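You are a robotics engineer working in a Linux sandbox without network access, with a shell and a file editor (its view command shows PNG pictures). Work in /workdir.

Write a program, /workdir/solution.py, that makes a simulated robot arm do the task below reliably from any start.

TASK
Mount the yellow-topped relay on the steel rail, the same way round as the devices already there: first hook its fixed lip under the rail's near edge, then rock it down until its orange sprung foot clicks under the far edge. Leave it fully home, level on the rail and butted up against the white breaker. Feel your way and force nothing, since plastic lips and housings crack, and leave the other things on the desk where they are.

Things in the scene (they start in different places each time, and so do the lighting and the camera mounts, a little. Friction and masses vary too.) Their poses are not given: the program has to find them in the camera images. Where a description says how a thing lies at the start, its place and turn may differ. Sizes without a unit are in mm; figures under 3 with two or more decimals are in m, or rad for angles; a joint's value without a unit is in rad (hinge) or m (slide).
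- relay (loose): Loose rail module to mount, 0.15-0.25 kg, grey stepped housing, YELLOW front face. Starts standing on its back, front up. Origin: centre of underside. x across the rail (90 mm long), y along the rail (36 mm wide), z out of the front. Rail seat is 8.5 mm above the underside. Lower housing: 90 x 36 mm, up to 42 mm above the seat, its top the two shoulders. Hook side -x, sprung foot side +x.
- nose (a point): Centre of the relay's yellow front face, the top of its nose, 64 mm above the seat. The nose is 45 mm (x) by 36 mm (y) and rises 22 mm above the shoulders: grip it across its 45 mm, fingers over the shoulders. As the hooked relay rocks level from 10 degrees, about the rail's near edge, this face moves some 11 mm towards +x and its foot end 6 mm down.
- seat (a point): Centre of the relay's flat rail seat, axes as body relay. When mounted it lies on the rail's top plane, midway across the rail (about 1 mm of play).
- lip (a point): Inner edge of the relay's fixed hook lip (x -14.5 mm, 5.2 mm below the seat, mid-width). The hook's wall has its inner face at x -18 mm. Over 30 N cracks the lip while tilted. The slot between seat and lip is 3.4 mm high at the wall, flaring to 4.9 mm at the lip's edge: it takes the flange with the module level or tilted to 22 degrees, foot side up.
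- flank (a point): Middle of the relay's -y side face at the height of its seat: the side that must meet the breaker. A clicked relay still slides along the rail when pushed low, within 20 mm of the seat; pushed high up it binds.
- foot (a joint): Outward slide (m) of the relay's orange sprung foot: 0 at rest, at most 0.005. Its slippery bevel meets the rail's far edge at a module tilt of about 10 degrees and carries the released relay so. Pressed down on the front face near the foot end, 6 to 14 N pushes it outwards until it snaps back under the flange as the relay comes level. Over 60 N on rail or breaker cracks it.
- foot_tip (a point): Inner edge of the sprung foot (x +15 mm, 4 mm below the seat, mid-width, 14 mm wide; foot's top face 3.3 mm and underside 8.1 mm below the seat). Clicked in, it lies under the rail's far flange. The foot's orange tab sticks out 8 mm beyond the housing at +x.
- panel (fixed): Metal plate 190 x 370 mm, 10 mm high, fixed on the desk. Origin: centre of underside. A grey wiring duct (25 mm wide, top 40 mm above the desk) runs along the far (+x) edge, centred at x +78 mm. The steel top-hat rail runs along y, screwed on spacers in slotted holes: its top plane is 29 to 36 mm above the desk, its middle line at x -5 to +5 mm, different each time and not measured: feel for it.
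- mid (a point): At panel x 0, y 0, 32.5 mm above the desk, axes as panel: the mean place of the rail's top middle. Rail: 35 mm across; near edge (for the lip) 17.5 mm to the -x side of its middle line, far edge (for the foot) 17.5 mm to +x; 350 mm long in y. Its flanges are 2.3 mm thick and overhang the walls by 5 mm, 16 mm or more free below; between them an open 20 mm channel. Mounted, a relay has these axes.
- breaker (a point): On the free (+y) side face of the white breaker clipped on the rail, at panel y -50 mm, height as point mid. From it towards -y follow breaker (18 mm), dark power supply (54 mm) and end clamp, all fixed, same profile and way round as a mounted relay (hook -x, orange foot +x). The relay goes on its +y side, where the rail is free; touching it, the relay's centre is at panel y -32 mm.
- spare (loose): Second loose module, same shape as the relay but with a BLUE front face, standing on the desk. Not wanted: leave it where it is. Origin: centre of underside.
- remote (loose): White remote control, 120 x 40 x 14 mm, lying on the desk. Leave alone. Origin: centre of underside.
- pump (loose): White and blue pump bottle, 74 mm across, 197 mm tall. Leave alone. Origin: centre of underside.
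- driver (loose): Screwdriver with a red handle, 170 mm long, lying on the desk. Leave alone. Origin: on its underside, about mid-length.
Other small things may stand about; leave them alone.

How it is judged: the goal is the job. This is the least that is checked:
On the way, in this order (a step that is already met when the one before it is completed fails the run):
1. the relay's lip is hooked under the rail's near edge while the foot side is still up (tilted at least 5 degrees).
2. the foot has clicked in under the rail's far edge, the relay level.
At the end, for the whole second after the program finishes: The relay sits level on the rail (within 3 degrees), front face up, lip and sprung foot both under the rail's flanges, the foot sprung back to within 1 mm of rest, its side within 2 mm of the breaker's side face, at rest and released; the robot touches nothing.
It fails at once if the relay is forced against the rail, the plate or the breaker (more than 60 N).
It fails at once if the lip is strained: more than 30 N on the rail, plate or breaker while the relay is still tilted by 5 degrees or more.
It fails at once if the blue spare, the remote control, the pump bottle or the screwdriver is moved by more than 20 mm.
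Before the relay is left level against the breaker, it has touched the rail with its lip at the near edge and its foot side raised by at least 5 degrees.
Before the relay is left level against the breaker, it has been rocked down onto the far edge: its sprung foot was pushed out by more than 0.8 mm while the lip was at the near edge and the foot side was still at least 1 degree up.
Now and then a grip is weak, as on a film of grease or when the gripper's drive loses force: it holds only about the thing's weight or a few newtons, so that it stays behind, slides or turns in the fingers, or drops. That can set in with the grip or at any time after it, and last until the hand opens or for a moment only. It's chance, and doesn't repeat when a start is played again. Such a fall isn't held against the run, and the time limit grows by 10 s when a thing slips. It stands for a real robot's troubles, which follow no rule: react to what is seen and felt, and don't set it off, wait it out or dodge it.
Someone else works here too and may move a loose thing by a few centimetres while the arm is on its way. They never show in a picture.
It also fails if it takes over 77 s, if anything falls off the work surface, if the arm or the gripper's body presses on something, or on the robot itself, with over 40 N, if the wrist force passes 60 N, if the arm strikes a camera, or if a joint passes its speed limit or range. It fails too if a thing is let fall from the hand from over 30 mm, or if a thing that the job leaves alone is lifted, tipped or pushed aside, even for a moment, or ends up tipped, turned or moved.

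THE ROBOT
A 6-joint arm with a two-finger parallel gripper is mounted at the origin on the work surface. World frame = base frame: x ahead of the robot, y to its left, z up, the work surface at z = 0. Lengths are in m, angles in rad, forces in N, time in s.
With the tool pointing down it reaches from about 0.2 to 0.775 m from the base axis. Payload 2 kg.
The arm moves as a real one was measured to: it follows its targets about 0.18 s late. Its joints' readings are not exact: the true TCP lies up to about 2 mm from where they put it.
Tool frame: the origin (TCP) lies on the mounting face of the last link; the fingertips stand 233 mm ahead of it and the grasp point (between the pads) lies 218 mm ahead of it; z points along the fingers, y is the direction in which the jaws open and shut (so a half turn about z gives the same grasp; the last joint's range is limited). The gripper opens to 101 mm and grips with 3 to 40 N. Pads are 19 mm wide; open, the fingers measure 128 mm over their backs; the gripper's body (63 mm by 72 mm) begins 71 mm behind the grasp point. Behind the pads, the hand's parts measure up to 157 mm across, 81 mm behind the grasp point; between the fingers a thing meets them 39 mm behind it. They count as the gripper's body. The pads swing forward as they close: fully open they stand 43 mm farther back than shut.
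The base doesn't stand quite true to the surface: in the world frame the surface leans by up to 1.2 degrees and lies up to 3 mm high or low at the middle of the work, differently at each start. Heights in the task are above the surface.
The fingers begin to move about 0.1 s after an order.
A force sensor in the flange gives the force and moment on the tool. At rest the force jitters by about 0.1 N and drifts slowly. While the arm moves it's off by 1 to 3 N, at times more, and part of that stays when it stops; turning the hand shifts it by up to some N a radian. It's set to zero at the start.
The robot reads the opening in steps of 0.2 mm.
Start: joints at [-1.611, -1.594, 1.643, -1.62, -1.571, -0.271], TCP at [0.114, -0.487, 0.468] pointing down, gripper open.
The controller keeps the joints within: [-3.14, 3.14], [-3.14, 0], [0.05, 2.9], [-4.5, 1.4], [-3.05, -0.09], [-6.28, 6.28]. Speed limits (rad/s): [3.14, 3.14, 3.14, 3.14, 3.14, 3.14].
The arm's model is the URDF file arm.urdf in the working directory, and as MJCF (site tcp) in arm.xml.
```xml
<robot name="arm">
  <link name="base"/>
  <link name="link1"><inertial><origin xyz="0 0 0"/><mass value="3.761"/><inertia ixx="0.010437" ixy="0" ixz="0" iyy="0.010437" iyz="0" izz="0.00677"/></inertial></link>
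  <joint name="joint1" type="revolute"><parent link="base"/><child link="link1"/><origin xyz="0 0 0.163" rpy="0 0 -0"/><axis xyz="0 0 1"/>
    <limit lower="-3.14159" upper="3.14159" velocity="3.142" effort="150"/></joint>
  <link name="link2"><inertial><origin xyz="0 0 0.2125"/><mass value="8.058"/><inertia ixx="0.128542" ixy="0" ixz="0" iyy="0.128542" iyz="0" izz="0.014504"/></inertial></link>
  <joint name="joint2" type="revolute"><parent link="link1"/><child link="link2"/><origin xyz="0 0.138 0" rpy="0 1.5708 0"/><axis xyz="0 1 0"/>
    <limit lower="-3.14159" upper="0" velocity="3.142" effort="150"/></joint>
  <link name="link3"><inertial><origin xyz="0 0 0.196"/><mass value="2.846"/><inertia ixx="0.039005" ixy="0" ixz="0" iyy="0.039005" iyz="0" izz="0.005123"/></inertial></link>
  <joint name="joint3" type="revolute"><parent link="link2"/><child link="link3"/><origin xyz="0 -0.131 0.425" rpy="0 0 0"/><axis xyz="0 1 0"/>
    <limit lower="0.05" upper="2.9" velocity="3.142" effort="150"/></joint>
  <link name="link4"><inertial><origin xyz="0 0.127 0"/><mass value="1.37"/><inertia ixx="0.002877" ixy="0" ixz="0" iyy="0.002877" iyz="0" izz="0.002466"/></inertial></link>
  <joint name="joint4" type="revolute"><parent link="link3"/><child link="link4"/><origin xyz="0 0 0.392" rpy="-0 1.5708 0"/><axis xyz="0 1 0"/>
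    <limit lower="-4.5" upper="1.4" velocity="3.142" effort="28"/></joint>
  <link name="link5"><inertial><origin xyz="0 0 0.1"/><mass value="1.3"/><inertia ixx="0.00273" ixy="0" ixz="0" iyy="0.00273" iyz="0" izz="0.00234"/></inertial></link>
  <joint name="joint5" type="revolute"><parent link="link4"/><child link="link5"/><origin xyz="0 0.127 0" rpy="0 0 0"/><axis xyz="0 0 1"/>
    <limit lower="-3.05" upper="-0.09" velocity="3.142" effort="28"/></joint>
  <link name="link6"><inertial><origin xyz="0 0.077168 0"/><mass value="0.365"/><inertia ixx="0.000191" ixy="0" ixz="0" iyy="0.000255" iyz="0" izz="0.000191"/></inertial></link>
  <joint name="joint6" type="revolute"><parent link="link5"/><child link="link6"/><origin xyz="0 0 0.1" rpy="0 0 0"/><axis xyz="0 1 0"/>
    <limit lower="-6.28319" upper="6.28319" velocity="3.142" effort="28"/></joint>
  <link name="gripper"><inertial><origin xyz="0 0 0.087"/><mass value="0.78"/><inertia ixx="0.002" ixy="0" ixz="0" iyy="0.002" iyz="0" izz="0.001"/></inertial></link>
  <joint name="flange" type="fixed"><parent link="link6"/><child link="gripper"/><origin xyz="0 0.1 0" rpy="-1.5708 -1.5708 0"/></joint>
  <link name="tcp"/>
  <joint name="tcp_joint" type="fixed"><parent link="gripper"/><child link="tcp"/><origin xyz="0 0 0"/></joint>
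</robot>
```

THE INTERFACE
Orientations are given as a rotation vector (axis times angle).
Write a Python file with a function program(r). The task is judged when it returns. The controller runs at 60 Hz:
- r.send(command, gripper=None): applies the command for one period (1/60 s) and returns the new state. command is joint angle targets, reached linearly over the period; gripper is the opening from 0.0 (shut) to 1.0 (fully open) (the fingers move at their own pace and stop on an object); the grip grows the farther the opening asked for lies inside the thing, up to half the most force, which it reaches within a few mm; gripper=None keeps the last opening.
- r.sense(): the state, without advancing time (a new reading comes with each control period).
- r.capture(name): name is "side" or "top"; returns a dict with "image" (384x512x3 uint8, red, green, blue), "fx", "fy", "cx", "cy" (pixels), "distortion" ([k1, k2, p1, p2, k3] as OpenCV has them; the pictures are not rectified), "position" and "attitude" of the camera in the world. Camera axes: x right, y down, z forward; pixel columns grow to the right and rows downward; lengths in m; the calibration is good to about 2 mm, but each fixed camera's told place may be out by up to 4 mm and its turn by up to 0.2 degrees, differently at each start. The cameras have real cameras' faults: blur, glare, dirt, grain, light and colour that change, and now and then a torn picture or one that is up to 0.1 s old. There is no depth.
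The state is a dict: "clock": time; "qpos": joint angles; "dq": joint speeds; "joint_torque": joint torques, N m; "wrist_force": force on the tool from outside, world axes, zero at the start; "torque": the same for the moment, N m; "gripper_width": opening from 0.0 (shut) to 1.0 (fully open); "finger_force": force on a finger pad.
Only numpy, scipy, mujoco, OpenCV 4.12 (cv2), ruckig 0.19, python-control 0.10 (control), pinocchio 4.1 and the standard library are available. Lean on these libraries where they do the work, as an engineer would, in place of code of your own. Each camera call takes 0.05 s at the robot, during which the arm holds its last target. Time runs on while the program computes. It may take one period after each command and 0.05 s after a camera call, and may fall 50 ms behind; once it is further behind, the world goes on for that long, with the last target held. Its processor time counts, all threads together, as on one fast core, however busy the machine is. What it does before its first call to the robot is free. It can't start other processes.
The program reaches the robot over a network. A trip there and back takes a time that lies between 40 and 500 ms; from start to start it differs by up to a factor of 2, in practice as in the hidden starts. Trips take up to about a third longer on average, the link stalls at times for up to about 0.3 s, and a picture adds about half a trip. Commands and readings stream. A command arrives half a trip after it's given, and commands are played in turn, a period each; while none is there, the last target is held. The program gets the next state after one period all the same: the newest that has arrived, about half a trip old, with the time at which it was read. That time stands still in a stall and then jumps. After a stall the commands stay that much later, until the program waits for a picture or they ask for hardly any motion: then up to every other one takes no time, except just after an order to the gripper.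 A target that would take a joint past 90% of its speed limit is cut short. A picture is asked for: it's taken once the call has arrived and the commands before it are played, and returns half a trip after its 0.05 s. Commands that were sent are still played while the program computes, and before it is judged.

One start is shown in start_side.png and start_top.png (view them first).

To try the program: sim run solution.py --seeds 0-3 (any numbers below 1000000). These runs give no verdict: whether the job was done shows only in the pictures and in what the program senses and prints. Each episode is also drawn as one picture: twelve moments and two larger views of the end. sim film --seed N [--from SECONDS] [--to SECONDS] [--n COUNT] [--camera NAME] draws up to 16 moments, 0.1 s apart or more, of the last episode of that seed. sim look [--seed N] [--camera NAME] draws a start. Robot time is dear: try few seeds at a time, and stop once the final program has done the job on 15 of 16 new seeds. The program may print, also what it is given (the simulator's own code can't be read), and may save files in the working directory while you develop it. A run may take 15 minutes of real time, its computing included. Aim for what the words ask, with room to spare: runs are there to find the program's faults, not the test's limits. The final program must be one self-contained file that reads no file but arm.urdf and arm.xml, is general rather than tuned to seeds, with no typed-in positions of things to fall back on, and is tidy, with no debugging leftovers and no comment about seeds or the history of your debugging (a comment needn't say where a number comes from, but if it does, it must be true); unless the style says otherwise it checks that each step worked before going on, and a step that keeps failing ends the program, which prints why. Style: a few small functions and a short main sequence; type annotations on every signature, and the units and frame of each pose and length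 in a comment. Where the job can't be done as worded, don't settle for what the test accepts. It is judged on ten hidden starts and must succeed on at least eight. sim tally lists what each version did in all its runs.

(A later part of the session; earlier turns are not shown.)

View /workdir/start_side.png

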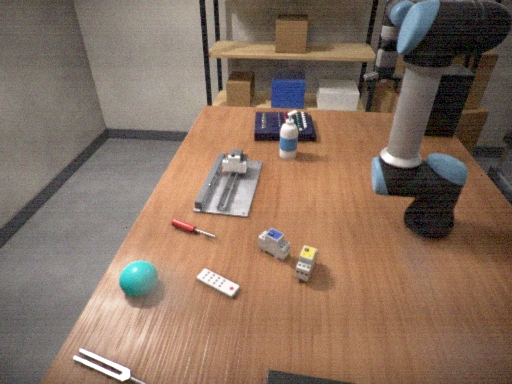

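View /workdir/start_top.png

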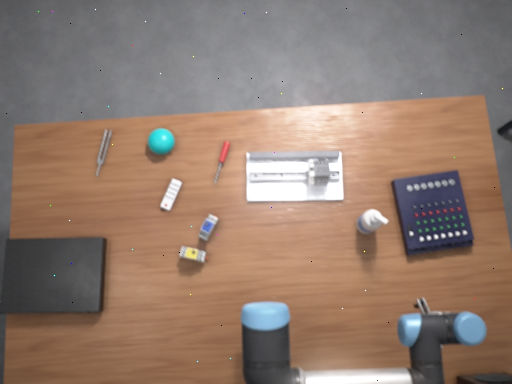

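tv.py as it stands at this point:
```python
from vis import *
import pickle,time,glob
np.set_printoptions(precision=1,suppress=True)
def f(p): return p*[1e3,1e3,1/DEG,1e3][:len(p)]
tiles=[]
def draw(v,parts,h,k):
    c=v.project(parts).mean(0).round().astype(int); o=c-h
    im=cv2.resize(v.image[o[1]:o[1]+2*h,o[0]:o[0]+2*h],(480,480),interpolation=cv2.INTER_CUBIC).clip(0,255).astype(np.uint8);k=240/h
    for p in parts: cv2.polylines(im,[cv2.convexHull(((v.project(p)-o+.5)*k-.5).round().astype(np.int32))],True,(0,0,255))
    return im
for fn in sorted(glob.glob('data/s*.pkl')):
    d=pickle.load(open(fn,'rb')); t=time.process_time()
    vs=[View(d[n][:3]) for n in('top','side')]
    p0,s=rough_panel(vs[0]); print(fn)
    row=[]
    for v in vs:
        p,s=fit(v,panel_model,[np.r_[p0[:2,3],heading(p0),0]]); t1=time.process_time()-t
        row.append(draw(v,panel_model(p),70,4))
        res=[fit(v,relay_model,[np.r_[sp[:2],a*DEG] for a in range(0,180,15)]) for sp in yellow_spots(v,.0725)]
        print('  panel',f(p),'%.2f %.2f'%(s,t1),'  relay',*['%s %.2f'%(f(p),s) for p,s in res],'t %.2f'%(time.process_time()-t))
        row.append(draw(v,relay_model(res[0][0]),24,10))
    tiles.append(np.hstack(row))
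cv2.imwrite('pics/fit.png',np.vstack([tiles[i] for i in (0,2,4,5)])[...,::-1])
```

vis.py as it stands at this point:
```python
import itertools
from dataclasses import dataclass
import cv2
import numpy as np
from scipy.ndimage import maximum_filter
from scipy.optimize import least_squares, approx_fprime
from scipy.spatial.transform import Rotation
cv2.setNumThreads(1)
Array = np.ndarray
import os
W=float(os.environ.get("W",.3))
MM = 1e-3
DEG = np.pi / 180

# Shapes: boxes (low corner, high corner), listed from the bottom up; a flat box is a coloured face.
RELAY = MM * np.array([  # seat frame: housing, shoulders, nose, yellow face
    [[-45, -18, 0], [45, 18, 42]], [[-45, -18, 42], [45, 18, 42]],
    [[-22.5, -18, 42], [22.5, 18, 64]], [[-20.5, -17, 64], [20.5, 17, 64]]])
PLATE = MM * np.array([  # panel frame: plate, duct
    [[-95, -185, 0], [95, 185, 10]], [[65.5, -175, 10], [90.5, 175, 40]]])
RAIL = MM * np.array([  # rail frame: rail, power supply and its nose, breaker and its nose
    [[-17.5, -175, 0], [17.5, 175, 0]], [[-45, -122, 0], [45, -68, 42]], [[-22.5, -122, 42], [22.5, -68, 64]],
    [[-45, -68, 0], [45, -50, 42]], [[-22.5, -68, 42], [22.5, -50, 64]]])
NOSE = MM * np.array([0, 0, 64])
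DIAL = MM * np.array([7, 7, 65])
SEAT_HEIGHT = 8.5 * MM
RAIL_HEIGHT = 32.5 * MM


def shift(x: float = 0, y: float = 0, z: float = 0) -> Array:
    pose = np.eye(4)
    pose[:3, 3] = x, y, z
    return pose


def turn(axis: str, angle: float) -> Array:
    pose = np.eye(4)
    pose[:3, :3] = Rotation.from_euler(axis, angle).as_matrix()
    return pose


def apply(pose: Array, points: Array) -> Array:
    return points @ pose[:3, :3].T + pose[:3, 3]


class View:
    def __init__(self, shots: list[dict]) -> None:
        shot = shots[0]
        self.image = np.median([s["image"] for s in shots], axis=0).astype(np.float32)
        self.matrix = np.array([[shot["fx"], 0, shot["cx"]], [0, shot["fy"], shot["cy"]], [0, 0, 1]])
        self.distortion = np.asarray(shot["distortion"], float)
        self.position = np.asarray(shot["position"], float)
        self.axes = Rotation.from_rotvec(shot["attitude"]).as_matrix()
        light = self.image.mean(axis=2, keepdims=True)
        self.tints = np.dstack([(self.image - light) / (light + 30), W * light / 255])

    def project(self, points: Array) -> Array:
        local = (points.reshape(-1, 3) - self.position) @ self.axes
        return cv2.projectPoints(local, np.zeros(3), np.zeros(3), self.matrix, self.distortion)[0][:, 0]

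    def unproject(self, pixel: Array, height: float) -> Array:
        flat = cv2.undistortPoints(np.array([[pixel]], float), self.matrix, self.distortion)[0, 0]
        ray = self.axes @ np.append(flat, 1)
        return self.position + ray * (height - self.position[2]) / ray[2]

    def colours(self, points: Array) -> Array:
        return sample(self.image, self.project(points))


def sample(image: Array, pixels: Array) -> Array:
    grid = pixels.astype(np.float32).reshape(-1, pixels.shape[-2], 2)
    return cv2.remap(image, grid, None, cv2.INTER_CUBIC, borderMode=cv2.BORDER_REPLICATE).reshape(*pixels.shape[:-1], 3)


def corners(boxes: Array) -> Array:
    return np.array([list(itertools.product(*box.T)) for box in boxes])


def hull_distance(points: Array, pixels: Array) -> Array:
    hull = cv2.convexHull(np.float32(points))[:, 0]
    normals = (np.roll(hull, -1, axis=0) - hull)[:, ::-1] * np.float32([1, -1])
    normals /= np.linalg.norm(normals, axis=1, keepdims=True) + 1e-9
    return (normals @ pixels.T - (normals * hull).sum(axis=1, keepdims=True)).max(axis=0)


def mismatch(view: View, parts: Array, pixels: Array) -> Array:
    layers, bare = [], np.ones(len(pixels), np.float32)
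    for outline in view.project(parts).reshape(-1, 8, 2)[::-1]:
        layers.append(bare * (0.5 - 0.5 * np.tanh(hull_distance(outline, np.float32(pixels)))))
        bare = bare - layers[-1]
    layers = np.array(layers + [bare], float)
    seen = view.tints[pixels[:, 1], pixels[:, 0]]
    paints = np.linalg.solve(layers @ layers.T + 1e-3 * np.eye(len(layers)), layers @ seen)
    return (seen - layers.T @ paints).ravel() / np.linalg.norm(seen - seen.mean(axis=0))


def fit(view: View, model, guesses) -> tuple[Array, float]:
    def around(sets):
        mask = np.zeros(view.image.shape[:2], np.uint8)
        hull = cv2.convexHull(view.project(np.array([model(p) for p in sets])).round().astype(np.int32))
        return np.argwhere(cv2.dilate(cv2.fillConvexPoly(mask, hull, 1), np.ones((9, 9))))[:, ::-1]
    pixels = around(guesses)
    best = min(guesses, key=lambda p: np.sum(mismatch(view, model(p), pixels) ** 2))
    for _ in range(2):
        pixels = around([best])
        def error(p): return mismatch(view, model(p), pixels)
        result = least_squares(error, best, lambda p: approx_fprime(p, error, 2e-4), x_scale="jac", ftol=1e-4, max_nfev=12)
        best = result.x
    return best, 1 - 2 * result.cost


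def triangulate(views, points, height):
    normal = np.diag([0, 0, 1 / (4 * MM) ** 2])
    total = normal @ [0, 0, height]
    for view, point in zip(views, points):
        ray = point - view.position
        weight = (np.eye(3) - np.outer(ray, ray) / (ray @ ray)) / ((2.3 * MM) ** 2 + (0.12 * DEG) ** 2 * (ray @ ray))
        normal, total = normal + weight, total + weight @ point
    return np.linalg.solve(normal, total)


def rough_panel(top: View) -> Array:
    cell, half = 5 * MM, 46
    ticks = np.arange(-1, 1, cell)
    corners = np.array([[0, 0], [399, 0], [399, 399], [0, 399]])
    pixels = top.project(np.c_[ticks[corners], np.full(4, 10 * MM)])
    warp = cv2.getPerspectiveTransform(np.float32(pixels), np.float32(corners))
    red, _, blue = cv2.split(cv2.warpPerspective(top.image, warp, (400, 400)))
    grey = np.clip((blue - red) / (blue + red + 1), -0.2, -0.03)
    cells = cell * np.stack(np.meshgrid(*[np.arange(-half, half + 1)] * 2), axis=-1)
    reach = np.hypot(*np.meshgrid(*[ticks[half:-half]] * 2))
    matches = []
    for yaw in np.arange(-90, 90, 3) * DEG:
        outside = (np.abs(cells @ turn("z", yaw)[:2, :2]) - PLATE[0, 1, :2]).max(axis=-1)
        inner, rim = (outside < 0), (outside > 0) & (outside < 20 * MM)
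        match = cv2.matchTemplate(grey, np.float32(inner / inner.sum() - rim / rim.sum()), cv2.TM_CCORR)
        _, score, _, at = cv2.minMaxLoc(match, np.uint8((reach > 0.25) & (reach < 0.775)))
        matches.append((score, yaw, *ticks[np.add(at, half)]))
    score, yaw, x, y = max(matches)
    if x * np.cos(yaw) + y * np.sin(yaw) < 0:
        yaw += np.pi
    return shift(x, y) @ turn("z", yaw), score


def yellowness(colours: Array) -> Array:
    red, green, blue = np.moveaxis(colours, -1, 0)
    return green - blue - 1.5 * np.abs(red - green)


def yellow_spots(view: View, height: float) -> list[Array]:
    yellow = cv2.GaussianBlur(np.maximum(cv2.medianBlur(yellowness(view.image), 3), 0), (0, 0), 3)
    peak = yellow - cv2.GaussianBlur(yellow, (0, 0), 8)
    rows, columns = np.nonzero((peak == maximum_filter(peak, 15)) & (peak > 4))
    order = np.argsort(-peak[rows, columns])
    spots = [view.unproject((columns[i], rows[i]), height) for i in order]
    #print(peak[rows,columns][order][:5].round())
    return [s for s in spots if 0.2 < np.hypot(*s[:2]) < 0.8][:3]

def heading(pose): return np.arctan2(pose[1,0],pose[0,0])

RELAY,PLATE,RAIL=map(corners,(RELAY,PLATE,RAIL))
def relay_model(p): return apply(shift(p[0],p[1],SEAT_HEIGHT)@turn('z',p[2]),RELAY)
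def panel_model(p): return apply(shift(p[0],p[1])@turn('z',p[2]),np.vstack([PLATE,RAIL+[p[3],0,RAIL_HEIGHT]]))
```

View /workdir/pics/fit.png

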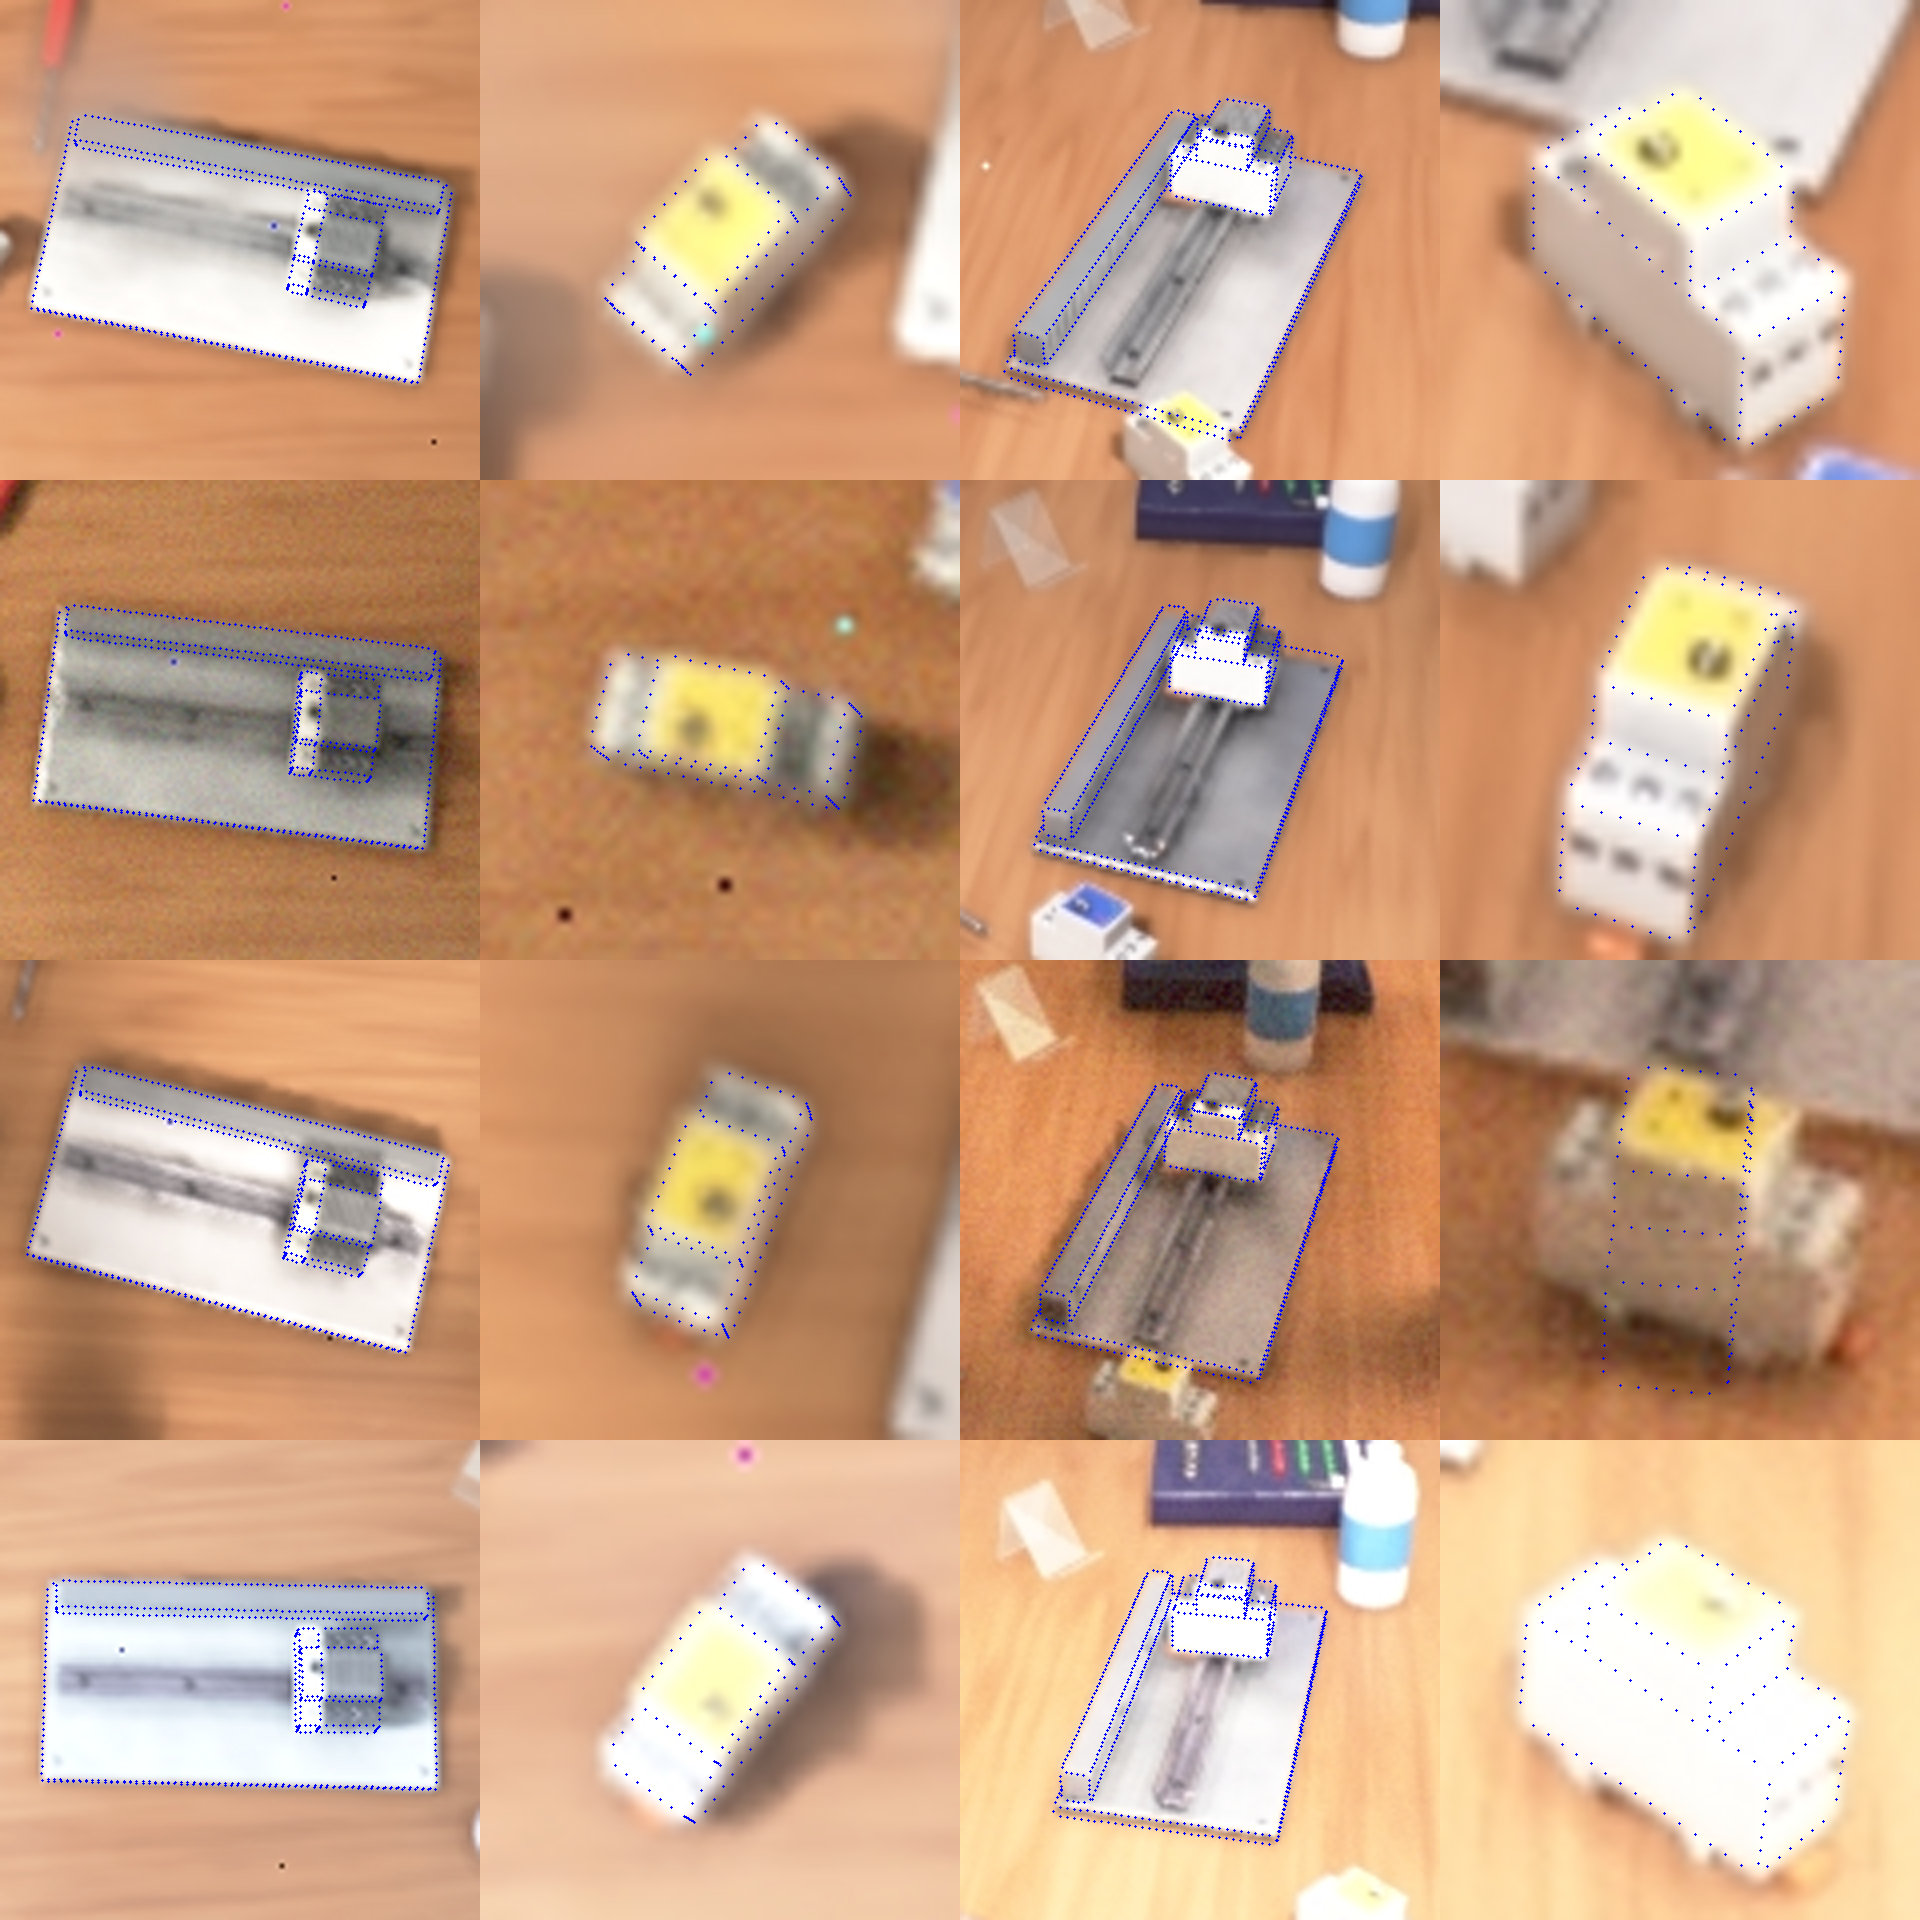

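```bash
cd /workdir; sed -i 's/PLATE\[0, 1, :2\]/PLATE[0, -1, :2]/' vis.py; sed -i 's/(480,480)/(300,300)/; s/k=240/k=150/' tv.py; for w in 0.1 0.6 0.3; do W=$w OMP_NUM_THREADS=1 python tv.py; done
```

View /workdir/pics/fit.png

```text
data/s0.pkl
  panel [571.8 -22.6 -12.3   8.7] 0.91 0.16   relay [551.9 238.5 137.7] 0.89 t 0.19
  panel [566.2 -26.9 -12.6   5.5] 0.84 0.25   relay [545.6 229.  134. ] 0.39 t 0.28
data/s1.pkl
  panel [564.5 -64.1  11.3   2.5] 0.97 0.15   relay [429.5 259.1 100.3] 0.92 t 0.18
  panel [568.4 -77.2  11.3  -1.3] 0.95 0.22   relay [431.5 248.4  98.7] 0.92 [646.2 436.2 -24.3] 0.70 t 0.30
data/s2.pkl
  panel [ 524.6 -109.8  -10.4    0.9] 0.95 0.16   relay [494.1 299.1  75.2] 0.92 [ 392.2 -490.3  100.8] 0.31 t 0.21
  panel [ 524.8 -107.5  -10.3    2.4] 0.95 0.25   relay [495.  299.7  77.3] 0.90 t 0.27
data/s3.pkl
  panel [477.4 -65.6   2.2  -5.8] 0.96 0.17   relay [571.2 264.5  32.8] 0.91 [ 424.3 -433.5   99.3] 0.48 t 0.22
  panel [478.  -64.9   2.   -4.8] 0.93 0.26   relay [571.2 268.7  31.6] 0.90 [ 441.6 -667.9  115.2] 0.15 t 0.32
data/s4.pkl
  panel [ 516.8 -110.2  -10.9    5.2] 0.96 0.16   relay [539.6 160.1 161.8] 0.93 t 0.19
  panel [ 521.9 -115.7  -10.2    1.6] 0.89 0.23   relay [542.6 162.  162.3] 0.40 t 0.25
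data/s5.pkl
  panel [ 537.6 -158.1   -5.7   -3.5] 0.97 0.16   relay [399.7 173.4 139.8] 0.88 t 0.19
  panel [ 540.7 -162.1   -5.5   -3.8] 0.92 0.22   relay [399.3 170.1 141.7] 0.92 [567.9 160.4 150.1] 0.08 [592.  191.8  63.6] 0.28 t 0.32
data/s0.pkl
  panel [571.2 -22.5 -12.4   9.3] 0.86 0.21   relay [552.1 239.2 138. ] 0.79 t 0.24
  panel [566.4 -27.2 -12.5   3.7] 0.78 0.31   relay [544.5 226.1 130. ] 0.38 t 0.36
data/s1.pkl
  panel [563.7 -64.1  11.4   4.6] 0.89 0.18   relay [428.7 259.8  99.6] 0.83 t 0.21
  panel [567.9 -76.5  11.3  -1.1] 0.88 0.26   relay [430.8 248.7  98.5] 0.80 [645.  434.6 -24.9] 0.74 t 0.35
data/s2.pkl
  panel [ 524.6 -109.5  -10.4    1. ] 0.87 0.17   relay [494.5 299.4  75.4] 0.83 [ 395.1 -489.5   99.7] 0.37 t 0.23
  panel [ 525.  -106.5  -10.3    2. ] 0.89 0.27   relay [496.  299.7  78.6] 0.83 t 0.30
data/s3.pkl
  panel [477.4 -65.1   2.3  -9. ] 0.77 0.23   relay [572.  265.3  32.4] 0.72 [ 428.  -432.9  102.3] 0.56 t 0.31
  panel [478.3 -63.9   2.1  -5.4] 0.82 0.35   relay [571.5 268.5  31.9] 0.79 [ 416.  -597.   121.7] 0.38 t 0.42
data/s4.pkl
  panel [ 516.5 -110.4  -10.9    5.8] 0.91 0.18   relay [539.4 160.2 161.8] 0.88 t 0.21
  panel [ 521.9 -115.5  -10.2    1.1] 0.81 0.26   relay [542.1 162.  162.5] 0.41 t 0.29
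data/s5.pkl
  panel [ 537.5 -157.7   -5.7   -2.3] 0.88 0.18   relay [399.9 174.9 140.4] 0.73 t 0.21
  panel [ 540.9 -162.    -5.4   -4. ] 0.84 0.25   relay [399.2 169.9 141.7] 0.90 [568.2 161.4 150.4] 0.10 [592.  191.9  63.1] 0.28 t 0.35
data/s0.pkl
  panel [571.7 -22.6 -12.3   8.8] 0.90 0.18   relay [552.  238.7 137.8] 0.86 t 0.21
  panel [566.3 -27.1 -12.6   4.7] 0.82 0.28   relay [545.3 228.3 132.8] 0.38 t 0.32
data/s1.pkl
  panel [564.2 -64.1  11.3   4. ] 0.95 0.17   relay [429.2 259.3 100.1] 0.89 t 0.20
  panel [568.3 -77.   11.3  -1.3] 0.93 0.25   relay [431.3 248.5  98.6] 0.88 [646.  435.7 -24.3] 0.70 t 0.33
data/s2.pkl
  panel [ 524.6 -109.7  -10.4    0.9] 0.93 0.16   relay [494.2 299.1  75.3] 0.89 [ 393.4 -490.1  100.8] 0.33 t 0.21
  panel [ 524.9 -107.3  -10.3    2.2] 0.93 0.25   relay [495.2 299.7  77.5] 0.88 t 0.28
data/s3.pkl
  panel [477.4 -65.4   2.2  -8.2] 0.90 0.21   relay [571.3 264.6  32.7] 0.85 [ 425.8 -433.   101.1] 0.50 t 0.28
  panel [478.  -64.6   2.   -5. ] 0.90 0.32   relay [571.3 268.6  31.7] 0.87 [ 417.3 -587.4  118.8] 0.17 t 0.39
data/s4.pkl
  panel [ 516.7 -110.3  -10.9    5.6] 0.95 0.18   relay [539.6 160.1 161.7] 0.91 t 0.21
  panel [ 521.9 -115.6  -10.2    1.4] 0.87 0.26   relay [542.5 162.  162.3] 0.40 t 0.28
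data/s5.pkl
  panel [ 537.6 -158.    -5.7   -2.7] 0.94 0.17   relay [399.8 173.8 140.1] 0.82 t 0.20
  panel [ 540.7 -162.1   -5.4   -3.9] 0.90 0.24   relay [399.3 170.  141.7] 0.91 [567.8 161.2 149.6] 0.08 [592.  192.2  63.4] 0.28 t 0.34
```

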